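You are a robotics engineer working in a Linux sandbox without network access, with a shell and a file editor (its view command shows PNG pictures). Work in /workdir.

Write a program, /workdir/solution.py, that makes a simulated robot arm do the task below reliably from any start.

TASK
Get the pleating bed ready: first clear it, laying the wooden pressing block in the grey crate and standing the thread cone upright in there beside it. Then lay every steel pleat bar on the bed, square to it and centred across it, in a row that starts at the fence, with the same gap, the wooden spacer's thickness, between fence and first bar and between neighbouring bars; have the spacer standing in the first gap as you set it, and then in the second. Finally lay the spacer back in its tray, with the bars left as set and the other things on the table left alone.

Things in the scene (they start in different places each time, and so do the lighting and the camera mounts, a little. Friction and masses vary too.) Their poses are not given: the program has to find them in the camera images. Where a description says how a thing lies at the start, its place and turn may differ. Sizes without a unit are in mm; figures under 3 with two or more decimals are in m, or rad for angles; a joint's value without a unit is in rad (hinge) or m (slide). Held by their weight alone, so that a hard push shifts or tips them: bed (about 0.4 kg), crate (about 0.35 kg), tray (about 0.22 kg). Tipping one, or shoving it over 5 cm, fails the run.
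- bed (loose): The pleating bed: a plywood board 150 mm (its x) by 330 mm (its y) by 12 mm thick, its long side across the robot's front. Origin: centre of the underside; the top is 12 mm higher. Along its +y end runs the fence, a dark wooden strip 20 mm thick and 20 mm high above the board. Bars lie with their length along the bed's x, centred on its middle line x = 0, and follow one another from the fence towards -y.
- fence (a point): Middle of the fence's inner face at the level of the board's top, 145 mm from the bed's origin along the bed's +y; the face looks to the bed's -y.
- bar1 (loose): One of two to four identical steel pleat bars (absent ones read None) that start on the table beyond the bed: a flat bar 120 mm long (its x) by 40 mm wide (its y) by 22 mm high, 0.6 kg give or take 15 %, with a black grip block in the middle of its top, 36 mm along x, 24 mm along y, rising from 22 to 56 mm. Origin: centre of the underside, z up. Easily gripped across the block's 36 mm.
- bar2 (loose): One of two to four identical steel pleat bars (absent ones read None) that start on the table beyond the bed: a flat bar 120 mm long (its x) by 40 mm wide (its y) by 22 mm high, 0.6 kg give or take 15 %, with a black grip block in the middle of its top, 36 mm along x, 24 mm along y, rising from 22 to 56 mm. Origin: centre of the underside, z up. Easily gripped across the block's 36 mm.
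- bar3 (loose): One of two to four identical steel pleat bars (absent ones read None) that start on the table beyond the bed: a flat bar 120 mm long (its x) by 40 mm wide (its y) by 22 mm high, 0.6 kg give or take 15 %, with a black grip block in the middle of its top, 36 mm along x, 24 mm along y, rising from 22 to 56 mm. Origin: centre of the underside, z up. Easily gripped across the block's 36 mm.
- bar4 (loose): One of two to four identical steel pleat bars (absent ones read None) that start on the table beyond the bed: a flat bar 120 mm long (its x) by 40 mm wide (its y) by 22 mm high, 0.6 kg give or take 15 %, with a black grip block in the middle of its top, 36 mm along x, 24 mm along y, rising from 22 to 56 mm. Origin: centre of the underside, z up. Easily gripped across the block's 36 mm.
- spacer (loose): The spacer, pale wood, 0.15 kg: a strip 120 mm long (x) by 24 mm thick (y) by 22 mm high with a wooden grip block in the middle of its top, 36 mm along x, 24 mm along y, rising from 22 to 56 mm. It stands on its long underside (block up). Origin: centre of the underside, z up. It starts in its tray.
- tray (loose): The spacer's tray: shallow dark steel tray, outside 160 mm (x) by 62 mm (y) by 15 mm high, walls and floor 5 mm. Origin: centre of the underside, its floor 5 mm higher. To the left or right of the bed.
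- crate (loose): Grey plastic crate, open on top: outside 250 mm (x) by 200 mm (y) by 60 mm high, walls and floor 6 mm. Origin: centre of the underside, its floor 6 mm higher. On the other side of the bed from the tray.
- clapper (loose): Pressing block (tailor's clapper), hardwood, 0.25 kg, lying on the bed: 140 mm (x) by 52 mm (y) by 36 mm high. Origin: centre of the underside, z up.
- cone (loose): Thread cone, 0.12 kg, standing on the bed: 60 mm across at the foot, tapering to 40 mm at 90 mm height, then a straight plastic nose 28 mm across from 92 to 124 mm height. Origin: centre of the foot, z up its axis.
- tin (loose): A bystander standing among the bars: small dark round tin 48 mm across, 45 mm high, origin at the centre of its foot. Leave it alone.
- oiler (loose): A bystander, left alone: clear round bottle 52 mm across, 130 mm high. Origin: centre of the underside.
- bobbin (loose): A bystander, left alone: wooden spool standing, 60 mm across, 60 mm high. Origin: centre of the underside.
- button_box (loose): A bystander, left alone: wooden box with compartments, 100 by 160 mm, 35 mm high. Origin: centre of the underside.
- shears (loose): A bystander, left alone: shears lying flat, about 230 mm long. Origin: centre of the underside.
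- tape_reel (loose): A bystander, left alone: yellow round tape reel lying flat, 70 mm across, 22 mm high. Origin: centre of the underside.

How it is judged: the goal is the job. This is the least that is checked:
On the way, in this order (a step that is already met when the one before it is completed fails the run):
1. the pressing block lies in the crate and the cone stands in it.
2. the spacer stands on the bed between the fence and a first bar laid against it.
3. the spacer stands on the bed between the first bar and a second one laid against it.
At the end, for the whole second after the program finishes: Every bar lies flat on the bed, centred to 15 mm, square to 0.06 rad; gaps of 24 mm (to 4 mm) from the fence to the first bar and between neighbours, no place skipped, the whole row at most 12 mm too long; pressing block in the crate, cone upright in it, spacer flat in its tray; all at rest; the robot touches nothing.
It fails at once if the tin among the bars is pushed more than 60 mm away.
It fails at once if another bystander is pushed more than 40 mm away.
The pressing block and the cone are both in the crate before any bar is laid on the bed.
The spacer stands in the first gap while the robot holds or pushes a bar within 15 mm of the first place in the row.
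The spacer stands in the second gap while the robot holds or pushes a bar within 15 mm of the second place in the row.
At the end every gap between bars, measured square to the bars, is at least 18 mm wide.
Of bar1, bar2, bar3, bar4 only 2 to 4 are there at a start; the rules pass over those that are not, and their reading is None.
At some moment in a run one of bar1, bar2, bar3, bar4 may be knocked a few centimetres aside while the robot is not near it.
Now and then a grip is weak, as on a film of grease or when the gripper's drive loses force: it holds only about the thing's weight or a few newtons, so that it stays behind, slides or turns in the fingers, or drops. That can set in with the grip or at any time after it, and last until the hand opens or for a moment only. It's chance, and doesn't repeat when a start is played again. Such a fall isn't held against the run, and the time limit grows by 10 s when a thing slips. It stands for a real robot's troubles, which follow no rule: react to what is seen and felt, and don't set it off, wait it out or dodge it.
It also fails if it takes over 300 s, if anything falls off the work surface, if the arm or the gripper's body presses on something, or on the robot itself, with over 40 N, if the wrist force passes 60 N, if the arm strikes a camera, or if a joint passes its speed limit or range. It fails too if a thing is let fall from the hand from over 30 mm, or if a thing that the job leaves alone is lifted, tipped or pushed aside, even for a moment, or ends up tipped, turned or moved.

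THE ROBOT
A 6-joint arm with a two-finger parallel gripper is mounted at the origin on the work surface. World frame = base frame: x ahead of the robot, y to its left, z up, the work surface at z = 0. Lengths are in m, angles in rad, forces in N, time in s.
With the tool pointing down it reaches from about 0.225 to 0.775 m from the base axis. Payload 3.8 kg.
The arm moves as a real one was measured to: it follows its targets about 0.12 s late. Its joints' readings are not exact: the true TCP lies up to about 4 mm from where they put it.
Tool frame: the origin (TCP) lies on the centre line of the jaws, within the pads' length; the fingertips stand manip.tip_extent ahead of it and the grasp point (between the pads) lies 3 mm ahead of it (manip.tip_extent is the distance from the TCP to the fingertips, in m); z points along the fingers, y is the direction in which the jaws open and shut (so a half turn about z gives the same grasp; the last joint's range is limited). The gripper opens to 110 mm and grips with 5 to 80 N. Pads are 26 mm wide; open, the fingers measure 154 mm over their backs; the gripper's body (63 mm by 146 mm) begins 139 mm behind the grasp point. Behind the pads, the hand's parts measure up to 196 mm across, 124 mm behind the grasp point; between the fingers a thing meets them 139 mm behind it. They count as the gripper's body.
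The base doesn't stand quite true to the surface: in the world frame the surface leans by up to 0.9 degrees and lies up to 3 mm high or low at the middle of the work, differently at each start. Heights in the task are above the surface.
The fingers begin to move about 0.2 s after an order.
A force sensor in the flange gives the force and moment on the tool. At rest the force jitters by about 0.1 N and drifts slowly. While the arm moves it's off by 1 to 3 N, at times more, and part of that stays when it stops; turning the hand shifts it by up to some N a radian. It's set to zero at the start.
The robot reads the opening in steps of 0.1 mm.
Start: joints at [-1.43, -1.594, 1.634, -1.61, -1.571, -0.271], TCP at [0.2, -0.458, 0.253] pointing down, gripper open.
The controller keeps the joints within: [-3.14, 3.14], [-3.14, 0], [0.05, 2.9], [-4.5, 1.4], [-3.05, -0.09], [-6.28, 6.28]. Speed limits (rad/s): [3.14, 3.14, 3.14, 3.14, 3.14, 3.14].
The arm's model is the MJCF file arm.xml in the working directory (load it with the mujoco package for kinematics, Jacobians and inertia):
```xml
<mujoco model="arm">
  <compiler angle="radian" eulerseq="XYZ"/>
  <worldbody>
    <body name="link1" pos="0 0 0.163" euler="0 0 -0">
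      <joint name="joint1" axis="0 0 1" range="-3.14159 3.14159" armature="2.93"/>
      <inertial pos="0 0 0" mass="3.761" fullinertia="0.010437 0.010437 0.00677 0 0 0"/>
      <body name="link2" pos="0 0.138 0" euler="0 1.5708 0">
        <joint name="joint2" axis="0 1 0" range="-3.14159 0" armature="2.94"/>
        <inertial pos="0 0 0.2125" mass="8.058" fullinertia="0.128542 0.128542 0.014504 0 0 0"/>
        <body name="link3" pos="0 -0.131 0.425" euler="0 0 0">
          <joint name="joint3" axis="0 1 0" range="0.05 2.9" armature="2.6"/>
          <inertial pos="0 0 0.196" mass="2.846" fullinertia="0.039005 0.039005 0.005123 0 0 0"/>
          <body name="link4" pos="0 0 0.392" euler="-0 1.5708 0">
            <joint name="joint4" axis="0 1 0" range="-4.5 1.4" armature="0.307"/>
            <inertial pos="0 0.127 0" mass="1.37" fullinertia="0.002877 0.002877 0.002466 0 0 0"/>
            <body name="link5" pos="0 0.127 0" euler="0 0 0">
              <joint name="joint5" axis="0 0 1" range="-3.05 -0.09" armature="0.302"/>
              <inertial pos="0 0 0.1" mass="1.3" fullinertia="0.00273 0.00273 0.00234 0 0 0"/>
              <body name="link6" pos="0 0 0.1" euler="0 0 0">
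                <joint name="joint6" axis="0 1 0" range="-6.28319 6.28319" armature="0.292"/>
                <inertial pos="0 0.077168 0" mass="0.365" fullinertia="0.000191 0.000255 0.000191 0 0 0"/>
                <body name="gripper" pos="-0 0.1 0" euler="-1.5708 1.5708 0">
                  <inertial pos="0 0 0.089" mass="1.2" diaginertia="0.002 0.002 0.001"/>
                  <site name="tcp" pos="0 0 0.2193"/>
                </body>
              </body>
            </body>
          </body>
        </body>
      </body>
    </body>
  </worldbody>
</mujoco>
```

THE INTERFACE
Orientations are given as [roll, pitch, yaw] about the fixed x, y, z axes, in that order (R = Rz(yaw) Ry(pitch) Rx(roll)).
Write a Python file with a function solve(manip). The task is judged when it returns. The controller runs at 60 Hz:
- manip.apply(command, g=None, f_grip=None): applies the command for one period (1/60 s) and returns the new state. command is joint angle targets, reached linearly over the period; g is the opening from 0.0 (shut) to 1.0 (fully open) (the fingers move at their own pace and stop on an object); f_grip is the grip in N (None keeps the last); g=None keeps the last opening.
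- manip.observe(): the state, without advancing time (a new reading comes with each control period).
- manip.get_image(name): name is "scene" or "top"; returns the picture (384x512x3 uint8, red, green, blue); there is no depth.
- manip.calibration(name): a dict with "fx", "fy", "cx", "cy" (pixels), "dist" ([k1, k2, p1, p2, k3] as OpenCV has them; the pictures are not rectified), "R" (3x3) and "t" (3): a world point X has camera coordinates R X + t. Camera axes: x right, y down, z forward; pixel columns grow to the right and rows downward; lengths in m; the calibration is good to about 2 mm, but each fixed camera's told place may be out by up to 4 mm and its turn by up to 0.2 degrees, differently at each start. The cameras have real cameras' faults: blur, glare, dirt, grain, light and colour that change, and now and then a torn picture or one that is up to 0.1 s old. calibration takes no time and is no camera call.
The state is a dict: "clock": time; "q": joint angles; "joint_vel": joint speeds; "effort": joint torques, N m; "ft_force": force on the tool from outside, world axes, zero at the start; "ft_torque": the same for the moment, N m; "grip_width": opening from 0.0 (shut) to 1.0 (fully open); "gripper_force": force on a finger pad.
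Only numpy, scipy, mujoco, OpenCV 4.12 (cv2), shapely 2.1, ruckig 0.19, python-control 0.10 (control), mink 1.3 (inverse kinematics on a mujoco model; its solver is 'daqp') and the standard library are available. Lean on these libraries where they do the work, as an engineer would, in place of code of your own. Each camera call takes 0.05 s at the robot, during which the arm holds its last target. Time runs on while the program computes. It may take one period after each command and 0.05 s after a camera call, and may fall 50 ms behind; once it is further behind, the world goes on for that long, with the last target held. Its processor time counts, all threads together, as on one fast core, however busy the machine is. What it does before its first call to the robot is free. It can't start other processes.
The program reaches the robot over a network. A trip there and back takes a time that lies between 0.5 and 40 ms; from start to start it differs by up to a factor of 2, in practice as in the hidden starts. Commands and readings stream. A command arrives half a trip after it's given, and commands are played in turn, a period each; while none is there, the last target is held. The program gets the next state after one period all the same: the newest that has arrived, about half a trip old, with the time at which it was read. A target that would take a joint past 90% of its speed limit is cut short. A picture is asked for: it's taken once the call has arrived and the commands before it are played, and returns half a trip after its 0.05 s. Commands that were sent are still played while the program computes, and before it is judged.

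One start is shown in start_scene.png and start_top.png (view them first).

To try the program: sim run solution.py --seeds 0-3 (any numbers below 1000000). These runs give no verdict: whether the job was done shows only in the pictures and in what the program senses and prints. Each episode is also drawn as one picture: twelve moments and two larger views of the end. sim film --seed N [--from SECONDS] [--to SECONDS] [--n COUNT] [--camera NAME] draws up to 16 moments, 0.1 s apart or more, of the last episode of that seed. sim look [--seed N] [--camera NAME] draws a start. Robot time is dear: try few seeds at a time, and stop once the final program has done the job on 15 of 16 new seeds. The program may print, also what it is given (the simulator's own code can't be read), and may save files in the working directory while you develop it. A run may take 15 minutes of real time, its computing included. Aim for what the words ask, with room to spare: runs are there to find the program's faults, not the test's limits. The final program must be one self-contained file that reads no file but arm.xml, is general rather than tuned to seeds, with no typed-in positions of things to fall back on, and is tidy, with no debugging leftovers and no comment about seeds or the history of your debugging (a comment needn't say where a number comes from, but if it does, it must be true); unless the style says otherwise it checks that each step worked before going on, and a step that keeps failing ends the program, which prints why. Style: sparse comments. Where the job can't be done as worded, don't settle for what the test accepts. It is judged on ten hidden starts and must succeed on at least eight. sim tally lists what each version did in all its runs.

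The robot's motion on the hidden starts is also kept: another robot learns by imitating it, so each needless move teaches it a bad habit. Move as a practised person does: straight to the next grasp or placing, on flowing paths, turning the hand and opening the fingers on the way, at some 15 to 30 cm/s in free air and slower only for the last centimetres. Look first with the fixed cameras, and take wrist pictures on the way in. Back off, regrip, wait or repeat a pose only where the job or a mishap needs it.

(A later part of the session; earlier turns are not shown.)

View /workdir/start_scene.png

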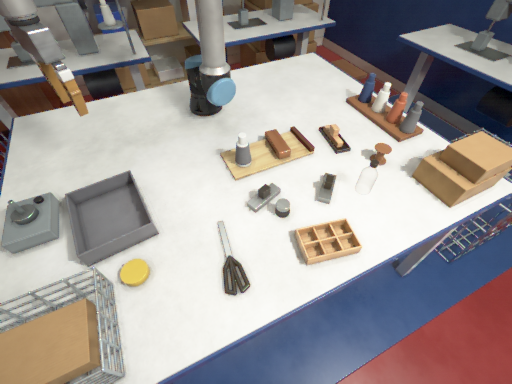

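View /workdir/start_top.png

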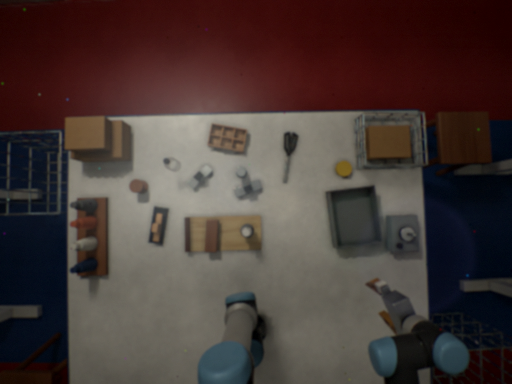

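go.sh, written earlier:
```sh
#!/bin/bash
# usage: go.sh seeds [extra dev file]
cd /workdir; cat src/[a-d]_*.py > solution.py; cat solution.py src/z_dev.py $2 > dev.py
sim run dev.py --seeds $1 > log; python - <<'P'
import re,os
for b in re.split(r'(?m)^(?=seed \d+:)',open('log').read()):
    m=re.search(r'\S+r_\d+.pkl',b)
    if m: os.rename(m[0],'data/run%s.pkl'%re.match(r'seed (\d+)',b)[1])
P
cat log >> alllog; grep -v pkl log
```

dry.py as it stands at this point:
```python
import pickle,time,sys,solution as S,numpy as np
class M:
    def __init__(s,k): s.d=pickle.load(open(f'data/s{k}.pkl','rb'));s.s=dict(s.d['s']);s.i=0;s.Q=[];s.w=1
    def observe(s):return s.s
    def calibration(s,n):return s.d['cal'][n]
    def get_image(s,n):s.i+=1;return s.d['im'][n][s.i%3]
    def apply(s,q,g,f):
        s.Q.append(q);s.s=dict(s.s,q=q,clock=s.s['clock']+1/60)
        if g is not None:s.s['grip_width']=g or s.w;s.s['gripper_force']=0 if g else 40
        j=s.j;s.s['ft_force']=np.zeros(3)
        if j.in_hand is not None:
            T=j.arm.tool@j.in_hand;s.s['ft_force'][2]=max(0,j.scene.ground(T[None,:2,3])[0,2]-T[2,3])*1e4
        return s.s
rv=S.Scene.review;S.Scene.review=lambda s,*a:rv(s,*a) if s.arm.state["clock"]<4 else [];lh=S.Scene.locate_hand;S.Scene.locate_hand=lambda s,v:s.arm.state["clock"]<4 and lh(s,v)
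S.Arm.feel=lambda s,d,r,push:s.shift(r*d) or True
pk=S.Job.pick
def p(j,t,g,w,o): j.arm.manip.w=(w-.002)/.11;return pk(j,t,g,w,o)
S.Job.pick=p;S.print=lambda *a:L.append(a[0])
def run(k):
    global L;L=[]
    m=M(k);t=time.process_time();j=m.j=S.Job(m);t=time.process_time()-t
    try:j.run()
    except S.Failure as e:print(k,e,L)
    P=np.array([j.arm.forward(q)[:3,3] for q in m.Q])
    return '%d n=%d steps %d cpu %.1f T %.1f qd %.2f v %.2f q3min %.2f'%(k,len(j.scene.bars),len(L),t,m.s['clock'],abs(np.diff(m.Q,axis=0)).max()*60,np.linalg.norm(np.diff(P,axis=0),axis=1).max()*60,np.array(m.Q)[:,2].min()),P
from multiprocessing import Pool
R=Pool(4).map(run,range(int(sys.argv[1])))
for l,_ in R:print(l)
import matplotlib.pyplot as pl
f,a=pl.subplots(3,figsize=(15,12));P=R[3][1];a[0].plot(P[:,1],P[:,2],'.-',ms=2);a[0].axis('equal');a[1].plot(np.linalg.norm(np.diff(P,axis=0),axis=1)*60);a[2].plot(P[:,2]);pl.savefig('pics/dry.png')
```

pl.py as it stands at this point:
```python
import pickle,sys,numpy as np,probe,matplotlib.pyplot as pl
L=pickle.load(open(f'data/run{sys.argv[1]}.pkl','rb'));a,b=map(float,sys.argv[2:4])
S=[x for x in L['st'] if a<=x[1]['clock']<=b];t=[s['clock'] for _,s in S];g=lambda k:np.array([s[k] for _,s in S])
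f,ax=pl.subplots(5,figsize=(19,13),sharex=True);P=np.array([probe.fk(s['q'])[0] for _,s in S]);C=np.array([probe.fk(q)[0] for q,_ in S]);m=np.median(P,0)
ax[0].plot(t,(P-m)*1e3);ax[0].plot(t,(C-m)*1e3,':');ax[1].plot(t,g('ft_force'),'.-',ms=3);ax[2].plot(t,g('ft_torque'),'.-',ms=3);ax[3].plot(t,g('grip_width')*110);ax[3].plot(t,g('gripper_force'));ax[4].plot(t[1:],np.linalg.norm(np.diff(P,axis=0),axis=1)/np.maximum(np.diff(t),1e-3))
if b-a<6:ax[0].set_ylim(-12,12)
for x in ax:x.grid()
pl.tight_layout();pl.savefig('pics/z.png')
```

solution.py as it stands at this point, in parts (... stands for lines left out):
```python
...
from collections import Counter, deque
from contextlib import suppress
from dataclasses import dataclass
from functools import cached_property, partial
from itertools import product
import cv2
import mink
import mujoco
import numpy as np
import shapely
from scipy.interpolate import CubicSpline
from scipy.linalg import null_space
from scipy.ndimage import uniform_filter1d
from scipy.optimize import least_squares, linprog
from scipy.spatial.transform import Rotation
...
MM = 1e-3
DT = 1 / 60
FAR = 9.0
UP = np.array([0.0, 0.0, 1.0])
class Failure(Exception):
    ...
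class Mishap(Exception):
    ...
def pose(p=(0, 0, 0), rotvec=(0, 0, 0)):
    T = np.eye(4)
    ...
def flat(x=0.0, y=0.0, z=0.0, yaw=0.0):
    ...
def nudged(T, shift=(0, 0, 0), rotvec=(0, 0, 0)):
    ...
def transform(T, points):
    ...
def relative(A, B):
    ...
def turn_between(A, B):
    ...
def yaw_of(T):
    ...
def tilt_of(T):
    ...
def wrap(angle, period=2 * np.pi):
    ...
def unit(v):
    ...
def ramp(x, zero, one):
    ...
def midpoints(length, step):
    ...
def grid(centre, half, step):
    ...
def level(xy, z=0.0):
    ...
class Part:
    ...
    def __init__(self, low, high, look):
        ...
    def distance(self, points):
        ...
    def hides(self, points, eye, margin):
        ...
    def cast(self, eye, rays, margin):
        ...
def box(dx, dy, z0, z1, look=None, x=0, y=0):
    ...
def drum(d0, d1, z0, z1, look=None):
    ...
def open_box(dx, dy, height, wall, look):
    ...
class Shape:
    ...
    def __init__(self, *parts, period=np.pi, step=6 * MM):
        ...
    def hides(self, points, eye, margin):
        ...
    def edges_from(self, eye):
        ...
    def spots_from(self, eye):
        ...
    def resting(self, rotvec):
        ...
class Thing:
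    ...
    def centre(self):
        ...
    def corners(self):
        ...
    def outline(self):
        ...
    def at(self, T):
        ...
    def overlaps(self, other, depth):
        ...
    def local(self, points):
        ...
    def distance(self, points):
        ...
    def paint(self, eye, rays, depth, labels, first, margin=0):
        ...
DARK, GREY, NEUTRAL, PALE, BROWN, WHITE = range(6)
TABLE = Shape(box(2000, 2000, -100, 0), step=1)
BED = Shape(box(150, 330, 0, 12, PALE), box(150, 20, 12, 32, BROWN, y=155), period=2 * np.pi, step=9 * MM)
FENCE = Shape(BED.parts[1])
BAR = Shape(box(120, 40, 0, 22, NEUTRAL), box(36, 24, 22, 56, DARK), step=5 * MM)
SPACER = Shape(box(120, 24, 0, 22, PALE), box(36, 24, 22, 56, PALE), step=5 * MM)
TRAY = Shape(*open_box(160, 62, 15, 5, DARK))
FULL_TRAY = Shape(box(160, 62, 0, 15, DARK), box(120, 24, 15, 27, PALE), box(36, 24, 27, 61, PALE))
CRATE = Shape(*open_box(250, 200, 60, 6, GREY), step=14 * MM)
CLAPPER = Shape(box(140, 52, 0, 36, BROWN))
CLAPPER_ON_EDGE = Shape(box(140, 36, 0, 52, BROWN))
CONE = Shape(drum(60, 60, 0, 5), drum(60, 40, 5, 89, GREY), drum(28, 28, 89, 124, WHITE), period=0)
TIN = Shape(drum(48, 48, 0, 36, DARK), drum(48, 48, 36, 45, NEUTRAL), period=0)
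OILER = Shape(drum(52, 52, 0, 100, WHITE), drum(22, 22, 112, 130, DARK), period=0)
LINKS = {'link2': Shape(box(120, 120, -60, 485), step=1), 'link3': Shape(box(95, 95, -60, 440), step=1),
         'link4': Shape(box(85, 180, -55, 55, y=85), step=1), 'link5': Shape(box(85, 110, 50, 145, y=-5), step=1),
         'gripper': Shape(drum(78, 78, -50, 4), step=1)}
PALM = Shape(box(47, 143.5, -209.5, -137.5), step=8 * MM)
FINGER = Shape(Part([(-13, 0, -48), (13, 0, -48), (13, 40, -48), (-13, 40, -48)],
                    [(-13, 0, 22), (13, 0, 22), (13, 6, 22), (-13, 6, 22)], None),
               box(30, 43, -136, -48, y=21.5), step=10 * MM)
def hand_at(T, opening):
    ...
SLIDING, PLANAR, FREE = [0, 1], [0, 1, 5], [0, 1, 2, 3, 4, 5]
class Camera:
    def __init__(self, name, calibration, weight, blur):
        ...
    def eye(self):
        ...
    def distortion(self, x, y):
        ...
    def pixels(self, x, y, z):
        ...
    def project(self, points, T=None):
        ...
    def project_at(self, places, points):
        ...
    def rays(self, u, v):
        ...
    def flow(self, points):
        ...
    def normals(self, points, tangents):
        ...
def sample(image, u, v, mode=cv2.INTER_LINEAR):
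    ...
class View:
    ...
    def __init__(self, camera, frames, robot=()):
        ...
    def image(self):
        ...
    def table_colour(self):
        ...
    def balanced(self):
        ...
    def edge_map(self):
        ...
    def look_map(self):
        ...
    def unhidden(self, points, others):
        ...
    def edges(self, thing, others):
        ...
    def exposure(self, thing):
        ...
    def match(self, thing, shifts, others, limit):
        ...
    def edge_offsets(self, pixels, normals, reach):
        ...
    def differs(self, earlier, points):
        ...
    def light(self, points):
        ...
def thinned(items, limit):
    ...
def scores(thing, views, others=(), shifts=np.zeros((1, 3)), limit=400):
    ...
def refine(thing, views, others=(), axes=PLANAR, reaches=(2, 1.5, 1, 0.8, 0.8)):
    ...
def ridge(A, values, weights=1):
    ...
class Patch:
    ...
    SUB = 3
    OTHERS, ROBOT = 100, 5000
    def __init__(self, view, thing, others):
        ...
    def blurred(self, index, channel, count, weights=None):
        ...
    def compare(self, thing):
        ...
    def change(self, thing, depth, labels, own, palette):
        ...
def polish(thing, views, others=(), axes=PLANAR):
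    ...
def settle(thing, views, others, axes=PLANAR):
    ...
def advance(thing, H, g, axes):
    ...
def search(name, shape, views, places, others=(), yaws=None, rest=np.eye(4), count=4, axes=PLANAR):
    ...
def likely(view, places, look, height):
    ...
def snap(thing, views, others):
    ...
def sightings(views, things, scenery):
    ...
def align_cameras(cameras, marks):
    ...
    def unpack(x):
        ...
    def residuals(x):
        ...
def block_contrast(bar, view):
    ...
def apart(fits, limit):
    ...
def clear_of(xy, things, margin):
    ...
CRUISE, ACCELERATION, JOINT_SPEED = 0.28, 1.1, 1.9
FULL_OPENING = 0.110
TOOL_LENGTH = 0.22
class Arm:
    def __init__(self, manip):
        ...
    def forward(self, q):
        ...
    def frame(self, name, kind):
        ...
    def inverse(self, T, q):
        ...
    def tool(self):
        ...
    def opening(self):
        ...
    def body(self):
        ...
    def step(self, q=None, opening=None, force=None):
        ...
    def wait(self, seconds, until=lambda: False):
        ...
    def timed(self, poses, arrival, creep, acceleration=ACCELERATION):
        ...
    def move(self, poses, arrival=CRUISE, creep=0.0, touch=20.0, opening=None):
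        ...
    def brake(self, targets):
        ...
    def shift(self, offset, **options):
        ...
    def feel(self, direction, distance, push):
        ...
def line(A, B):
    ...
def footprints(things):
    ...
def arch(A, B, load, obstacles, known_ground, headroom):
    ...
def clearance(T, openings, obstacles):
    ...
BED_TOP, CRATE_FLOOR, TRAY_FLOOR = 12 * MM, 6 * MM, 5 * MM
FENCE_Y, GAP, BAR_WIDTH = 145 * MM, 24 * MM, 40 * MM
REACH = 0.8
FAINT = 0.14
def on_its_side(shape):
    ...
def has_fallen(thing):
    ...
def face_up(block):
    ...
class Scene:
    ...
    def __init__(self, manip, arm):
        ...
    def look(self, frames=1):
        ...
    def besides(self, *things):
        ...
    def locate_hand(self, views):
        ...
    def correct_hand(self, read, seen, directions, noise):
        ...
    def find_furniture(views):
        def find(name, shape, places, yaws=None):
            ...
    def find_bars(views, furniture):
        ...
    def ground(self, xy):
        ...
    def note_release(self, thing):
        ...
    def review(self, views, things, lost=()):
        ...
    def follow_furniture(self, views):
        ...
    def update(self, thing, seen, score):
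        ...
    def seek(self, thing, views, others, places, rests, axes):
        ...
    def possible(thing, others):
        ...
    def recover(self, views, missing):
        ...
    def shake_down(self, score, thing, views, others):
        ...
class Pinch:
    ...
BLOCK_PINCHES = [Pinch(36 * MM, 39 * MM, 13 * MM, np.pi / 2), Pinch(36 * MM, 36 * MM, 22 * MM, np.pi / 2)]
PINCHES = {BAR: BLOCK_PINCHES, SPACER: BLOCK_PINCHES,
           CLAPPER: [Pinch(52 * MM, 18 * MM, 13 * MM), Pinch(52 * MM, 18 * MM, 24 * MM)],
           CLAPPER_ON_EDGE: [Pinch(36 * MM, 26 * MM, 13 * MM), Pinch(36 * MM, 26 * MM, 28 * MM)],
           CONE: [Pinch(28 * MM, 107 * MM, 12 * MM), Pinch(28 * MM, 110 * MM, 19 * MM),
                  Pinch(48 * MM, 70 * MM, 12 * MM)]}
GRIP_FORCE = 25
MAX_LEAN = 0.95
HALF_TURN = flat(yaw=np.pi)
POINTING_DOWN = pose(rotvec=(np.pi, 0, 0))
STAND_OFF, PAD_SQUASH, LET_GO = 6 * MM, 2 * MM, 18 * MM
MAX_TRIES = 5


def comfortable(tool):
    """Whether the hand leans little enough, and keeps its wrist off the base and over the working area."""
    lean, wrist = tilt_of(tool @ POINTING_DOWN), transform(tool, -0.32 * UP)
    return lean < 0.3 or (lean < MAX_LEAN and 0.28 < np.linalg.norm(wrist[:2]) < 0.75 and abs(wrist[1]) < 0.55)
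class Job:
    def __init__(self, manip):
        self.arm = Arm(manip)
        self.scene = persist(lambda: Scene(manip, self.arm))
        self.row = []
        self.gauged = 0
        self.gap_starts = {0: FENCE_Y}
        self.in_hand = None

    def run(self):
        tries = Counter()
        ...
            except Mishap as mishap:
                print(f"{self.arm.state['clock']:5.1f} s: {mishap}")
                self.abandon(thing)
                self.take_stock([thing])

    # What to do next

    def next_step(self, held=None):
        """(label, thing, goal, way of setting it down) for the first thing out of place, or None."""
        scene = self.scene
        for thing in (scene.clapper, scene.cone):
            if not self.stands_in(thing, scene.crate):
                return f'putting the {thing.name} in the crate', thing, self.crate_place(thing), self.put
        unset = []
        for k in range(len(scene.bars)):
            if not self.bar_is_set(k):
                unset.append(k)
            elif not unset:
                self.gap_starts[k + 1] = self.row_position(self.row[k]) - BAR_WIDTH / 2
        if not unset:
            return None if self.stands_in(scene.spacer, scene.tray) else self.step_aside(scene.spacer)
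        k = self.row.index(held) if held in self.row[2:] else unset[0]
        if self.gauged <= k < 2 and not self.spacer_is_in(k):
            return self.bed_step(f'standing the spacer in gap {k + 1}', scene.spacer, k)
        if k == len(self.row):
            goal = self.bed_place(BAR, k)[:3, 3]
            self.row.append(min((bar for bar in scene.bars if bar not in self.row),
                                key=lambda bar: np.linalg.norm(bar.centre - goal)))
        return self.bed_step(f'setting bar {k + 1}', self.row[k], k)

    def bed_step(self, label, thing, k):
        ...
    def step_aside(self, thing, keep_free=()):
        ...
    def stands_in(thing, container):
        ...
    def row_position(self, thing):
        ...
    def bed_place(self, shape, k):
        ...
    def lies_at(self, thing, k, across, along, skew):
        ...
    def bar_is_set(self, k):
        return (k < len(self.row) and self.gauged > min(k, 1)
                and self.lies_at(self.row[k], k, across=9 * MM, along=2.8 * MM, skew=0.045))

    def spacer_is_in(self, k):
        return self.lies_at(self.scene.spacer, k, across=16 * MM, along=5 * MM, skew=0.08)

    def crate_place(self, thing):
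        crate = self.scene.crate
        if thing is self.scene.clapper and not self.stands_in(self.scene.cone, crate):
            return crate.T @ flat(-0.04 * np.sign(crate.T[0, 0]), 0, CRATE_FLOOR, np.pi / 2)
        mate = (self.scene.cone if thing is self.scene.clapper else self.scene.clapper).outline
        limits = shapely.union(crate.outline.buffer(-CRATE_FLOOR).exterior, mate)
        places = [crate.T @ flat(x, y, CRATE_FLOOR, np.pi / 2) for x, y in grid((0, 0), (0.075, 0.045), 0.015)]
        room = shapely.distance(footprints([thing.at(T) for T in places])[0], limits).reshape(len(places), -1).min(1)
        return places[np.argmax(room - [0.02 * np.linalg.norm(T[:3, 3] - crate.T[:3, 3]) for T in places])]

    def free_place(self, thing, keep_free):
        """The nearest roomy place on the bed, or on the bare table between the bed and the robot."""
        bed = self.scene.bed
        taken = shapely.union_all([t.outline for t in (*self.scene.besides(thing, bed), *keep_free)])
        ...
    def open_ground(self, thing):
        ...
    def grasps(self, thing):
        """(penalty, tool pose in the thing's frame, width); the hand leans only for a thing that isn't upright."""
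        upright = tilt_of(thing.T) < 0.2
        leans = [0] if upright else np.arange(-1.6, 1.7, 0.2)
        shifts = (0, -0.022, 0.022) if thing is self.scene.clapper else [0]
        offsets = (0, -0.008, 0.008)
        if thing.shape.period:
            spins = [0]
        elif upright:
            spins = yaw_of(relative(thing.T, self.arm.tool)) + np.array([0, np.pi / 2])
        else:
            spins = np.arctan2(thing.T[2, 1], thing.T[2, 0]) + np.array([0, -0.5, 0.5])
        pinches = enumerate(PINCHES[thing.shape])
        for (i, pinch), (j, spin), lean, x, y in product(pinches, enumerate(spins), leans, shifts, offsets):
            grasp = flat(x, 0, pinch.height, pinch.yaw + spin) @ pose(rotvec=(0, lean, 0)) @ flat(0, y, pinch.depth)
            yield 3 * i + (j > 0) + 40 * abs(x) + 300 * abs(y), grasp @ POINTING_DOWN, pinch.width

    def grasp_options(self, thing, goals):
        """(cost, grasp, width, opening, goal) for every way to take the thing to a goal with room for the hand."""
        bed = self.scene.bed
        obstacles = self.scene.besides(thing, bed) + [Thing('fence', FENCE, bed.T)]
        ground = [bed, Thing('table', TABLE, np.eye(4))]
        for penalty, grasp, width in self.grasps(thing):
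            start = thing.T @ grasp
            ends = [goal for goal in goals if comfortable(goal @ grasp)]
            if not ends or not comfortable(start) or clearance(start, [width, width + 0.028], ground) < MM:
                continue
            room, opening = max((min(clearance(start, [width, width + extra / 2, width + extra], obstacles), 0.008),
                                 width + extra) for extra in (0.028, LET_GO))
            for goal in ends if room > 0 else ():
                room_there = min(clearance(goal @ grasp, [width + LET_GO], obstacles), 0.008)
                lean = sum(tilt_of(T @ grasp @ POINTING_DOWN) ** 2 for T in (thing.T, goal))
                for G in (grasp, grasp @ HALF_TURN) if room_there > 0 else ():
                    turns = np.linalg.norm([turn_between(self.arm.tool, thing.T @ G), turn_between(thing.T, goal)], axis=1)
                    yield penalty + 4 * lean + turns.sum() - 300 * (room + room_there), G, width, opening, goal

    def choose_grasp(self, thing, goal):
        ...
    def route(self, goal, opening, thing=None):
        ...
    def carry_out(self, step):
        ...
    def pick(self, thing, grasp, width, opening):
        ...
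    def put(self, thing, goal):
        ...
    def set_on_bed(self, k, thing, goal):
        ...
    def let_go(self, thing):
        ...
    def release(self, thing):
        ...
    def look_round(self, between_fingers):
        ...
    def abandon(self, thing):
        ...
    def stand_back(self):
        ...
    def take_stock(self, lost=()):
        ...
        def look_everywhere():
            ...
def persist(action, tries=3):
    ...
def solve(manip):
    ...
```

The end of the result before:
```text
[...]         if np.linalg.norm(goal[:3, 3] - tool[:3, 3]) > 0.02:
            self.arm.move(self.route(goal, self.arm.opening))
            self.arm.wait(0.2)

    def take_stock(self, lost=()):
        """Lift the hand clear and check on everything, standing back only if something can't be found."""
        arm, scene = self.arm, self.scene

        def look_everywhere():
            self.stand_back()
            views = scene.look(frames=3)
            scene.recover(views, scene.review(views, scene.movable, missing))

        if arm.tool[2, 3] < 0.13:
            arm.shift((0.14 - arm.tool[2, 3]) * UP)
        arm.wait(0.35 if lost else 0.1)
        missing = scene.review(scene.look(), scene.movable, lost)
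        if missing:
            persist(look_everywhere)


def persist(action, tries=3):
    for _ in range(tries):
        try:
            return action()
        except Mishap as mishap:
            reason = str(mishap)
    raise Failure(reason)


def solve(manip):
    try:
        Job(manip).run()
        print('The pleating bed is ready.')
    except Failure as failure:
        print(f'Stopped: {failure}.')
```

```bash
cd /workdir && cat src/[a-d]_*.py > solution.py && OMP_NUM_THREADS=1 OPENBLAS_NUM_THREADS=1 python dry.py 48; grep -n "def edge_map" -A48 src/b_vision.py; ls; sim tally
```

```text
0 n=4 steps 9 cpu 4.4 T 40.3 qd 1.75 v 0.28 q3min 1.31
1 n=2 steps 7 cpu 4.7 T 30.6 qd 1.90 v 0.28 q3min 1.21
2 n=3 steps 8 cpu 4.3 T 38.3 qd 1.72 v 0.28 q3min 1.23
3 n=4 steps 9 cpu 4.3 T 39.1 qd 0.86 v 0.28 q3min 1.29
4 n=4 steps 9 cpu 4.9 T 40.3 qd 1.57 v 0.28 q3min 1.27
5 n=2 steps 7 cpu 4.2 T 31.4 qd 0.82 v 0.28 q3min 1.41
6 n=4 steps 9 cpu 4.5 T 43.0 qd 0.82 v 0.28 q3min 1.26
7 n=3 steps 8 cpu 4.5 T 37.2 qd 1.41 v 0.28 q3min 1.32
8 n=2 steps 7 cpu 4.2 T 35.5 qd 1.90 v 0.28 q3min 1.23
9 n=2 steps 7 cpu 4.5 T 33.8 qd 1.66 v 0.28 q3min 1.33
10 n=3 steps 8 cpu 4.4 T 34.9 qd 0.78 v 0.28 q3min 1.32
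11 n=2 steps 7 cpu 3.9 T 37.2 qd 1.32 v 0.28 q3min 1.23
12 n=3 steps 8 cpu 4.4 T 34.8 qd 1.58 v 0.28 q3min 1.39
13 n=3 steps 8 cpu 4.3 T 37.1 qd 0.94 v 0.28 q3min 1.24
14 n=4 steps 9 cpu 4.2 T 41.5 qd 1.90 v 0.28 q3min 1.35
15 n=3 steps 8 cpu 4.1 T 36.7 qd 1.86 v 0.28 q3min 1.26
16 n=4 steps 9 cpu 4.5 T 37.9 qd 1.90 v 0.28 q3min 1.35
17 n=3 steps 8 cpu 4.2 T 39.7 qd 1.85 v 0.28 q3min 1.34
18 n=2 steps 7 cpu 3.9 T 34.2 qd 1.83 v 0.28 q3min 1.28
19 n=2 steps 7 cpu 3.8 T 35.0 qd 1.90 v 0.28 q3min 1.29
20 n=4 steps 9 cpu 4.2 T 42.5 qd 1.90 v 0.28 q3min 1.25
21 n=2 steps 7 cpu 4.0 T 34.3 qd 1.81 v 0.28 q3min 1.21
22 n=4 steps 9 cpu 4.7 T 39.9 qd 1.03 v 0.28 q3min 1.40
23 n=2 steps 7 cpu 4.0 T 30.2 qd 1.37 v 0.28 q3min 1.43
24 n=2 steps 7 cpu 4.0 T 31.1 qd 1.83 v 0.28 q3min 1.27
25 n=2 steps 7 cpu 4.2 T 33.3 qd 1.54 v 0.28 q3min 1.37
26 n=3 steps 8 cpu 4.2 T 36.6 qd 1.47 v 0.28 q3min 1.32
27 n=2 steps 7 cpu 3.9 T 32.3 qd 1.51 v 0.28 q3min 1.38
28 n=4 steps 9 cpu 4.7 T 39.0 qd 0.87 v 0.28 q3min 1.25
29 n=2 steps 7 cpu 4.1 T 31.0 qd 1.90 v 0.28 q3min 1.34
30 n=4 steps 9 cpu 3.9 T 42.1 qd 1.44 v 0.28 q3min 1.27
31 n=4 steps 9 cpu 4.5 T 39.4 qd 1.43 v 0.28 q3min 1.32
32 n=2 steps 7 cpu 4.0 T 34.4 qd 1.88 v 0.28 q3min 1.23
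33 n=3 steps 8 cpu 4.2 T 35.0 qd 0.90 v 0.28 q3min 1.28
34 n=4 steps 9 cpu 4.3 T 41.7 qd 1.66 v 0.28 q3min 1.26
35 n=2 steps 7 cpu 3.8 T 33.7 qd 1.55 v 0.28 q3min 1.23
36 n=4 steps 9 cpu 4.4 T 42.2 qd 1.49 v 0.28 q3min 1.28
37 n=4 steps 9 cpu 4.9 T 41.2 qd 1.64 v 0.28 q3min 1.27
38 n=2 steps 7 cpu 3.8 T 34.6 qd 1.90 v 0.28 q3min 1.38
39 n=2 steps 7 cpu 3.6 T 37.0 qd 0.98 v 0.28 q3min 1.37
40 n=3 steps 8 cpu 4.5 T 36.1 qd 1.48 v 0.28 q3min 1.23
41 n=4 steps 9 cpu 4.5 T 41.4 qd 1.51 v 0.28 q3min 1.32
42 n=4 steps 9 cpu 4.5 T 41.4 qd 1.64 v 0.28 q3min 1.19
43 n=2 steps 7 cpu 4.3 T 30.4 qd 1.90 v 0.28 q3min 1.43
44 n=2 steps 7 cpu 4.4 T 31.9 qd 1.45 v 0.28 q3min 1.46
45 n=2 steps 7 cpu 4.1 T 34.1 qd 1.37 v 0.28 q3min 1.28
46 n=4 steps 9 cpu 4.9 T 42.3 qd 1.90 v 0.28 q3min 1.48
47 n=2 steps 7 cpu 4.2 T 31.7 qd 1.52 v 0.28 q3min 1.39
88:    def edge_map(self):
89-        """Edge direction as a doubled angle; the length saturates with contrast."""
90-        image = cv2.sqrt(self.balanced)
91-        gx, gy = (cv2.Sobel(image, -1, *d, scale=1 / 8) for d in ((1, 0), (0, 1)))
92-        xx, yy, xy = (cv2.transform(a * b, np.ones((1, 3))) for a, b in ((gx, gx), (gy, gy), (gx, gy)))
93-        total = xx + yy + 0.03 ** 2
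94-        return cv2.merge([(xx - yy) / total, 2 * xy / total])
95-
96-    @cached_property
97-    def look_map(self):
98-        """How well each pixel suits each look, the maps stacked one below the other."""
99-        r, g, b = cv2.split(self.balanced)
100-        light = (r + g + b) / 3
101-        warm, red = (r - b) / (light + 0.1), (r - g) / (light + 0.1)
102-        neutral, brown = ramp(np.abs(warm), 0.35, 0.15), ramp(2 * red - warm, 0, 0.07) * ramp(red, 0.04, 0.14)
103-        return np.vstack([ramp(light, 0.7, 0.4) * ramp(np.abs(r - b), 0.3, 0.15),
104-                          neutral * ramp(light, 0.9, 0.65), neutral * ramp(light, 0.18, 0.36),
105-                          ramp(warm, 0.08, 0.2) * ramp(2 * red - warm, 0.14, 0.05), brown,
106-                          neutral * ramp(light, 0.4, 0.7)])
107-
108-    def unhidden(self, points, others):
109-        """Which points neither the robot nor the others hide; all of them if others is None."""
110-        free = np.ones(len(points), bool)
111-        if others is None or not len(points):
112-            return free
113-        eye, middle = self.camera.eye, points.mean(0)
114-        ray, spread = unit(eye - middle), np.linalg.norm(points - middle, axis=1).max()
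115-        for things, margin in ((self.robot, 5 * MM), (others, -1.5 * MM)):
116-            for thing in things:
117-                offset = thing.centre - middle
118-                if offset @ offset - (offset @ ray) ** 2 < (thing.shape.radius + spread) ** 2:
119-                    free &= ~thing.shape.hides(thing.local(points), thing.local(eye), margin)
120-        return free
121-
122-    def edges(self, thing, others):
123-        """Visible edge points, their normals in the picture, and the share that isn't hidden."""
124-        index = thing.shape.edges_from(thing.local(self.camera.eye))
125-        points = transform(thing.T, thing.shape.points[index])
126-        free = self.unhidden(points, others)
127-        tangents = thing.shape.tangents[index[free]] @ thing.T[:3, :3].T
128-        return points[free], self.camera.normals(points[free], tangents), free.mean()
129-
130-    def exposure(self, thing):
131-        """The share of the thing's edges that the robot doesn't hide."""
132-        return self.edges(thing, [])[2]
133-
134-    def match(self, thing, shifts, others, limit):
135-        """Edge and colour agreement of the thing at each shift, and the weight that it merits."""
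136-        points, normals, share = self.edges(thing, others)
alllog
arm.xml
data
dev.py
dry.py
ed.py
fe.py
go.sh
grab.py
inj.py
log
pics
pl.py
probe.py
rp.py
solution.py
src
start_scene.png
start_top.png
t1.py
t10.py
t11.py
t12.py
t13.py
t14.py
t15.py
t2.py
t3.py
t4.py
t5.py
t6.py
t7.py
t8.py
t9.py
versions 1-2: 16 runs
version 3, probe.py: 1 runs, on seeds 3; peak wrist force 30 N, highest fall 0 mm, largest shift of a thing to be left alone 0 mm
version 4, probe.py: 1 runs, on seeds 3; peak wrist force 1 N, highest fall 0 mm, largest shift of a thing to be left alone 0 mm
version 5, grab.py: 32 runs, on seeds 16-47; peak wrist force 0 N, highest fall 0 mm, largest shift of a thing to be left alone 0 mm
version 6, dev.py: 2 runs, on seeds 3-4; peak wrist force 23 N, highest fall 0 mm, largest shift of a thing to be left alone 0 mm
version 7, dev.py: 4 runs, on seeds 0,4,14,22; peak wrist force 13 N, highest fall 0 mm, largest shift of a thing to be left alone 0 mm
version 8, dev.py: 4 runs, on seeds 0,22,29,37; peak wrist force 0 N, highest fall 0 mm, largest shift of a thing to be left alone 0 mm
version 9, dev.py: 4 runs, on seeds 0,22,29,37; peak wrist force 12 N, highest fall 0 mm, largest shift of a thing to be left alone 0 mm
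version 10, dev.py: 4 runs, on seeds 0,22,29,37; peak wrist force 12 N, highest fall 0 mm, largest shift of a thing to be left alone 0 mm
version 11, dev.py: 4 runs, on seeds 100-103; peak wrist force 16 N, highest fall 0 mm, largest shift of a thing to be left alone 0 mm
version 12, dev.py: 2 runs, on seeds 104-105; peak wrist force 42 N, highest fall 56 mm, largest shift of a thing to be left alone 82 mm
version 13, dev.py: 2 runs, on seeds 106-107; peak wrist force 20 N, highest fall 58 mm, largest shift of a thing to be left alone 11 mm
version 14, dev.py: 2 runs, on seeds 104-105; peak wrist force 3 N, highest fall 0 mm, largest shift of a thing to be left alone 0 mm
The program as it stands hasn't run.
```

```bash
cd /workdir && cat > t16.py <<'E'
import re,sys
src=open('dry.py').read().split('from multiprocessing')[0]
exec(src)
import cv2
cg=S.Job.choose_grasp;G=[]
def c(j,t,g):
    t0=time.process_time();r=cg(j,t,g);G.append((t.name,time.process_time()-t0,r and r[0][:3,3]*1e3,r and (r[2]-r[1])*1e3));return r
S.Job.choose_grasp=c
ji=S.Job.__init__;C=[]
def i(j,m):
    ji(j,m);v=j.scene.first_views[0];row=[]
    for t in [j.scene.cone]+j.scene.bystanders:
        im=cv2.resize(np.uint8(v.image),None,fx=2,fy=2,interpolation=cv2.INTER_CUBIC)
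        for p in v.camera.project(v.edges(t,None)[0]):cv2.circle(im,tuple(np.int32(p*2+1)),0,(255,0,0))
        c=v.camera.project(t.centre)*2;row.append(cv2.getRectSubPix(im,(84,130),tuple(map(float,c))))
    row+=[np.zeros((130,84,3),np.uint8)]*(3-len(row));C.append(np.hstack(row))
S.Job.__init__=i
def r2(k):
    G.clear();run(k);return list(G),C[-1]
from multiprocessing import Pool
R=Pool(4).map(r2,range(48))
from collections import Counter
print(Counter((n,tuple(np.round(p).astype(int).tolist()),round(o)) for g,_ in R for n,t,p,o in g))
for n in('pressing block','cone','spacer','bar'):print(n,np.percentile([t for g,_ in R for m,t,p,o in g if m==n],[50,100]))
cv2.imwrite('pics/z.png',np.vstack([np.hstack([R[6*a+b][1] for b in range(6)]) for a in range(8)])[...,::-1])
E
OMP_NUM_THREADS=1 OPENBLAS_NUM_THREADS=1 python t16.py
```

View /workdir/pics/z.png

```text
Counter({('bar', (0, 0, 52), 28): 140, ('spacer', (0, 0, 52), 28): 118, ('cone', (0, 0, 119), 28): 48, ('pressing block', (0, 0, 31), 28): 42, ('spacer', (0, 0, 52), 18): 26, ('pressing block', (-22, 0, 31), 28): 2, ('pressing block', (22, 8, 31), 18): 1, ('pressing block', (22, 0, 31), 28): 1, ('pressing block', (0, -8, 31), 18): 1, ('pressing block', (0, 0, 31), 18): 1})
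pressing block [0.07329359 0.09587795]
cone [0.05305486 0.08353506]
spacer [0.02663083 0.03906704]
bar [0.02705085 0.03782489]
```

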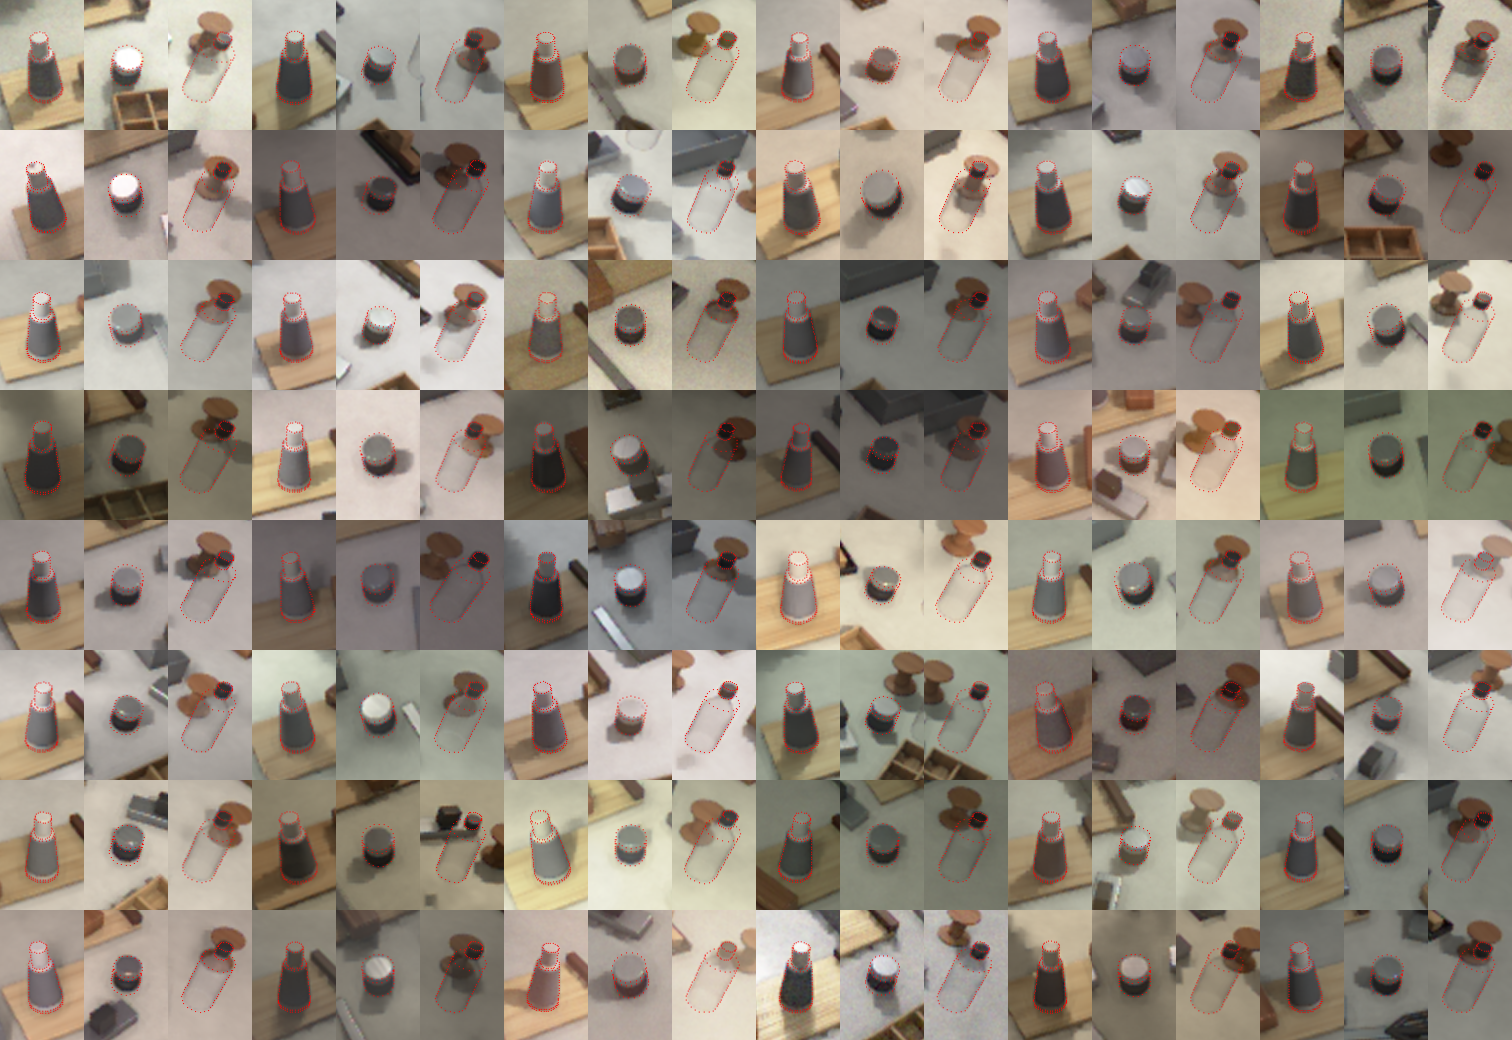

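```bash
cd /workdir && cat ed.py && python - <<'E'
from ed import F
(F('d_job.py')
.r('''"""(penalty, tool pose in the thing's frame, width); the hand leans only for a thing that isn't upright."""''',
   '''"""(penalty, tool pose in the thing's frame, width, openings); the hand leans only if the thing does."""''')
.r('''        offsets = (0, -0.008, 0.008)
''','')
.r('''        pinches = enumerate(PINCHES[thing.shape])
''','''        pinches, offsets = enumerate(PINCHES[thing.shape]), (0, -0.008, 0.008)
''')
.r('''            yield 3 * i + (j > 0) + 40 * abs(x) + 300 * abs(y), grasp @ POINTING_DOWN, pinch.width
''','''            openings = pinch.width + np.array([REACH_IN] if y else [REACH_IN, LET_GO])
            yield 3 * i + (j > 0) + 40 * abs(x) + 500 * abs(y), grasp @ POINTING_DOWN, pinch.width, openings
''')
.r('for penalty, grasp, width in self.grasps(thing):','for penalty, grasp, width, openings in self.grasps(thing):')
.r('clearance(start, [width, width + 0.028], ground)','clearance(start, [width, openings[0]], ground)')
.r('''            room, opening = max((min(clearance(start, [width, width + extra / 2, width + extra], obstacles), 0.008),
                                 width + extra) for extra in (0.028, LET_GO))
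''','''            room, opening = max((min(clearance(start, np.linspace(width, opening, 3), obstacles), AMPLE_ROOM), opening)
                                for opening in openings)
''')
.r('[width + LET_GO], obstacles), 0.008)','[width + LET_GO], obstacles), AMPLE_ROOM)')
.r('''                    turns = np.linalg.norm([turn_between(self.arm.tool, thing.T @ G), turn_between(thing.T, goal)], axis=1)
                    yield penalty + 4 * lean + turns.sum() - 300 * (room + room_there), G, width, opening, goal
''','''                    turns = turn_between(self.arm.tool, thing.T @ G), turn_between(thing.T, goal)
                    cost = penalty + 4 * lean + np.linalg.norm(turns, axis=1).sum() - 300 * (room + room_there)
                    yield cost, G, width, opening, goal
''')
.r('STAND_OFF, PAD_SQUASH, LET_GO = 6 * MM, 2 * MM, 18 * MM\n','STAND_OFF, PAD_SQUASH, AMPLE_ROOM = 6 * MM, 2 * MM, 8 * MM\nREACH_IN, LET_GO = 28 * MM, 18 * MM  # how much wider than the thing the fingers open\n')
.w())
E
cat src/[a-d]_*.py > solution.py
sed -i 's/r and (r\[2\]-r\[1\])\*1e3))/r and (r[2]-r[1])*1e3));t.name=="pressing block" and (lambda c:c<.008 and print("room %.1f"%(c*1e3),r[0][:3,3]*1e3))(S.clearance(t.T@r[0],[r[1],r[2]],[j.scene.cone]))/' t16.py
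OMP_NUM_THREADS=1 OPENBLAS_NUM_THREADS=1 python t16.py; python -m pyflakes solution.py; awk 'length>120' solution.py
```

```text
class F:
    def __init__(s,p): s.p='/workdir/src/'+p;s.s=open(s.p).read()
    def r(s,a,b):
        assert a in s.s,a
        s.s=s.s.replace(a,b);return s
    def cut(s,a,b,new):
        i=s.s.index(a);j=s.s.index(b,i+1) if b else len(s.s);s.s=s.s[:i]+new+s.s[j:];return s
    def w(s): open(s.p,'w').write(s.s)
room 2.0 [22.  0. 42.]
room 7.9 [ 0.  0. 31.]
room 1.0 [ 0.  0. 42.]
Counter({('bar', (0, 0, 52), 28): 140, ('spacer', (0, 0, 52), 28): 118, ('cone', (0, 0, 119), 28): 48, ('pressing block', (0, 0, 31), 28): 42, ('spacer', (0, 0, 52), 18): 26, ('pressing block', (-22, 0, 31), 28): 2, ('pressing block', (22, 0, 42), 18): 1, ('pressing block', (22, 0, 31), 28): 1, ('pressing block', (0, 0, 42), 18): 1, ('pressing block', (0, 0, 31), 18): 1})
pressing block [0.06525719 0.10864526]
cone [0.0449797  0.05887202]
spacer [0.02464396 0.04177492]
bar [0.02504447 0.04151813]
```

```bash
cd /workdir && python - <<'E'
from ed import F
(F('d_job.py')
.r('''        self.in_hand = None

    def run''','''        self.in_hand = None
        self.to_clear = self.clearing_order()

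    def run''')
.r('''    def next_step(self, held=None):''','''    def clearing_order(self):
        """The pressing block goes first, unless the cone stands in the fingers' way."""
        block, cone = self.scene.clapper, self.scene.cone
        _, grasp, _, openings = next(self.grasps(block))
        return (block, cone) if clearance(block.T @ grasp, openings, [cone]) > AMPLE_ROOM else (cone, block)

    def next_step(self, held=None):''')
.r('        for thing in (scene.clapper, scene.cone):\n','        for thing in self.to_clear:\n')
.cut('    def crate_place','        places = [crate.T @ flat(x, y, CRATE_FLOOR','''    def crate_place(self, thing):
        """The first thing in leaves room for the second, which takes the roomiest place left."""
        crate, block, cone = self.scene.crate, self.scene.clapper, self.scene.cone
        mate = cone if thing is block else block
        if not crate.outline.contains(mate.outline.centroid):
            x, y = (-0.04, 0) if thing is block else (0.07, -0.048 * np.sign(crate.local(block.centre)[1]))
            return crate.T @ flat(x * np.sign(crate.T[0, 0]), y, CRATE_FLOOR, np.pi / 2)
        limits = shapely.union(crate.outline.buffer(-CRATE_FLOOR).exterior, mate.outline.buffer(0.02 * (mate is cone)))
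''')
.w())
E
cat src/[a-d]_*.py > solution.py
cat > t17.py <<'E'
exec(open('dry.py').read().split('from multiprocessing')[0])
cg=S.Job.choose_grasp;G=[]
def c(j,t,g):
    r=cg(j,t,g);o=j.scene.besides(t,j.scene.bed)+[S.Thing('f',S.FENCE,j.scene.bed.T)]
    G.append((t.name,S.clearance(t.T@r[0],[r[1],r[2]],o)*1e3,S.clearance(r[3]@r[0],[r[1]+.018],o)*1e3,np.round(r[0][:3,3]*1e3),np.round(j.scene.crate.local(r[3][:3,3])*1e3),round(S.yaw_of(j.scene.crate.T),2)));return r
S.Job.choose_grasp=c
def r2(k):
    G.clear();run(k);return list(G)
from multiprocessing import Pool
R=Pool(4).map(r2,range(48))
for k,g in enumerate(R):
    if g[0][0]=='cone' or k<2:print(k,*[(a,round(b),round(c),*d) for a,b,c,*d in g[:2]])
for n in('pressing block','cone','spacer','bar'):print(n,np.min([x[1:3] for g in R for x in g if x[0]==n],0))
E
OMP_NUM_THREADS=1 OPENBLAS_NUM_THREADS=1 python t17.py
```

```text
0 ('pressing block', 74, 9, array([ 0.,  0., 31.]), array([-40.,  -0.,   6.]), np.float64(0.05)) ('cone', 94, 45, array([  0.,   0., 119.]), array([45.,  0.,  6.]), np.float64(0.05))
1 ('pressing block', 33, 9, array([ 0.,  0., 31.]), array([-40.,   0.,   6.]), np.float64(-0.02)) ('cone', 84, 45, array([  0.,   0., 119.]), array([45., -0.,  6.]), np.float64(-0.02))
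20 ('cone', 61, 43, array([  0.,   0., 119.]), array([70., 48.,  6.]), np.float64(0.11)) ('pressing block', 34, 9, array([ 0.,  0., 31.]), array([-30.,   0.,   6.]), np.float64(0.11))
22 ('cone', 61, 43, array([  0.,   0., 119.]), array([ 70., -48.,   6.]), np.float64(0.08)) ('pressing block', 34, 9, array([ 0.,  0., 31.]), array([-30.,  -0.,   6.]), np.float64(0.08))
25 ('cone', 61, 43, array([  0.,   0., 119.]), array([ 70., -48.,   6.]), np.float64(0.07)) ('pressing block', 34, 9, array([ 0.,  0., 31.]), array([-30.,  -0.,   6.]), np.float64(0.07))
39 ('cone', 61, 43, array([  0.,   0., 119.]), array([70., 48.,  6.]), np.float64(0.0)) ('pressing block', 50, 9, array([ 0.,  0., 31.]), array([-30.,   0.,   6.]), np.float64(0.0))
45 ('cone', 61, 43, array([  0.,   0., 119.]), array([70., 48.,  6.]), np.float64(0.02)) ('pressing block', 131, 9, array([ 0.,  0., 31.]), array([-30.,  -0.,   6.]), np.float64(0.02))
47 ('cone', 61, 43, array([  0.,   0., 119.]), array([ 70., -48.,   6.]), np.float64(0.09)) ('pressing block', 92, 9, array([ 0.,  0., 31.]), array([-30.,  -0.,   6.]), np.float64(0.09))
pressing block [14.87926193  9.        ]
cone [61.         42.99999998]
spacer [5.48866004 8.        ]
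bar [12.28359846  8.        ]
```

```bash
cd /workdir && python - <<'E'
from ed import F
F('a_head.py').r('class Mishap(Exception):','class Mishap(Failure):').w()
(F('d_job.py')
.r('''            print(f"{self.arm.state['clock']:5.1f} s: {label}")''','''            self.say(label)''')
.r('''                print(f"{self.arm.state['clock']:5.1f} s: {mishap}")''','''                self.say(mishap)''')
.r('''    # What to do next
''','''    def say(self, news):
        print(f"{self.arm.manip.observe()['clock']:5.1f} s: {news}")

    # What to do next
''').w())
E
(echo "PLAN=['cone','spacer']"; cat inj.py) > /tmp/i1.py; (echo "PLAN=['pressing block','bar']"; cat inj.py) > /tmp/i2.py;  (echo "PLAN=['spacer','bar']"; cat inj.py) > /tmp/i3.py
./go.sh 20,25
```

```text
seed 20: ran (53.24 s, 3.32 s of it while the program computed)
  peaks (forces smoothed over 0.04 s; joint_speed as a share of its limit): {'wrist_N': 9.23, 'joint_speed': 0.6}
  printed:
      2.8 s: putting the cone in the crate
          hand [-0.84 -4.73  2.04]
          hand [ 2.98  0.18 -0.69]
      8.8 s: putting the pressing block in the crate
          cone4[ 6.2 -2.7  0. ]
     14.3 s: standing the spacer in gap 1
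          pres3[ 1.5 -0.9  0.9]
          felt True 5.1
     22.2 s: setting bar 1
          felt True 6.9
     27.5 s: standing the spacer in gap 2
          felt True 6.3
     31.7 s: setting bar 2
          felt True 6.2
     37.2 s: setting bar 3
     42.4 s: laying the spacer in its tray
          bar6[-0.5 -3.  -0.2]
     46.9 s: setting bar 3
          spac10[-2.5 -0.6 -0.1]
    The pleating bed is ready.
      fence 145.6
      END scene gaps [24.79 23.8  22.95] x [-2.47 -3.46 -2.07] yaw% [ 0.47 -1.55 -0.03] bed [0.98 0.84] -0.005
      END top gaps [23.66 25.91 23.2 ] x [-2.37 -2.07 -1.82] yaw% [-0.27  1.2   0.35] bed [0.8  2.04] -0.005
seed 25: ran (57.71 s, 5.66 s of it while the program computed)
  peaks (forces smoothed over 0.04 s; joint_speed as a share of its limit): {'wrist_N': 30.87, 'joint_speed': 0.6}
  printed:
      3.0 s: putting the cone in the crate
          hand [-0.88 -2.17  0.28]
      8.2 s: putting the pressing block in the crate
          cone4[-1.8  0.6 -0. ]
     14.0 s: standing the spacer in gap 1
          pres3[-0.   3.5  0.5]
          felt True 5.5
     21.5 s: setting bar 1
     25.2 s: the bar met something on the way
          seek bar 1369 now 0.00 found 0.18 [  2.12 -58.06 -59.89] tilt 0.00
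          bed0[-1.2  8.9  1. ] MISSING bar
          seek bar 1369 now 0.01 found 0.21 [  3.04 -58.1  -59.89] tilt 0.00
          spac9[-2.4  9.   0.8] MISSING bar
          seek bar 1994 now 0.01 found 0.56 [  3.87 -48.82 -66.69] tilt 1.58
     32.0 s: standing the bar up
     35.9 s: setting bar 1
          felt True 3.6
     39.9 s: standing the spacer in gap 2
          bar5[-2.3 -0.7 -0.8]
          felt True 3.5
     43.7 s: setting bar 2
          spac9[-0.1 -2.2 -0. ]
          felt True 6.8
     50.8 s: laying the spacer in its tray
          bar6[-2.2  0.6 -0.7]
          spac9[ 1.1  2.  -0.4]
    The pleating bed is ready.
      fence 144.4
      END scene gaps [25.18 24.17] x [-2.89 -2.35] yaw% [-1.66 -1.35] bed [-0.07  0.18] -0.002
      END top gaps [24.05 25.23] x [-3.43 -3.5 ] yaw% [-2.55 -2.16] bed [2.48 0.41] 0.007
seed 20 drawn, picture: /workdir/pics/film_80_20.png
seed 25 drawn, picture: /workdir/pics/film_80_25.png
2 run
```

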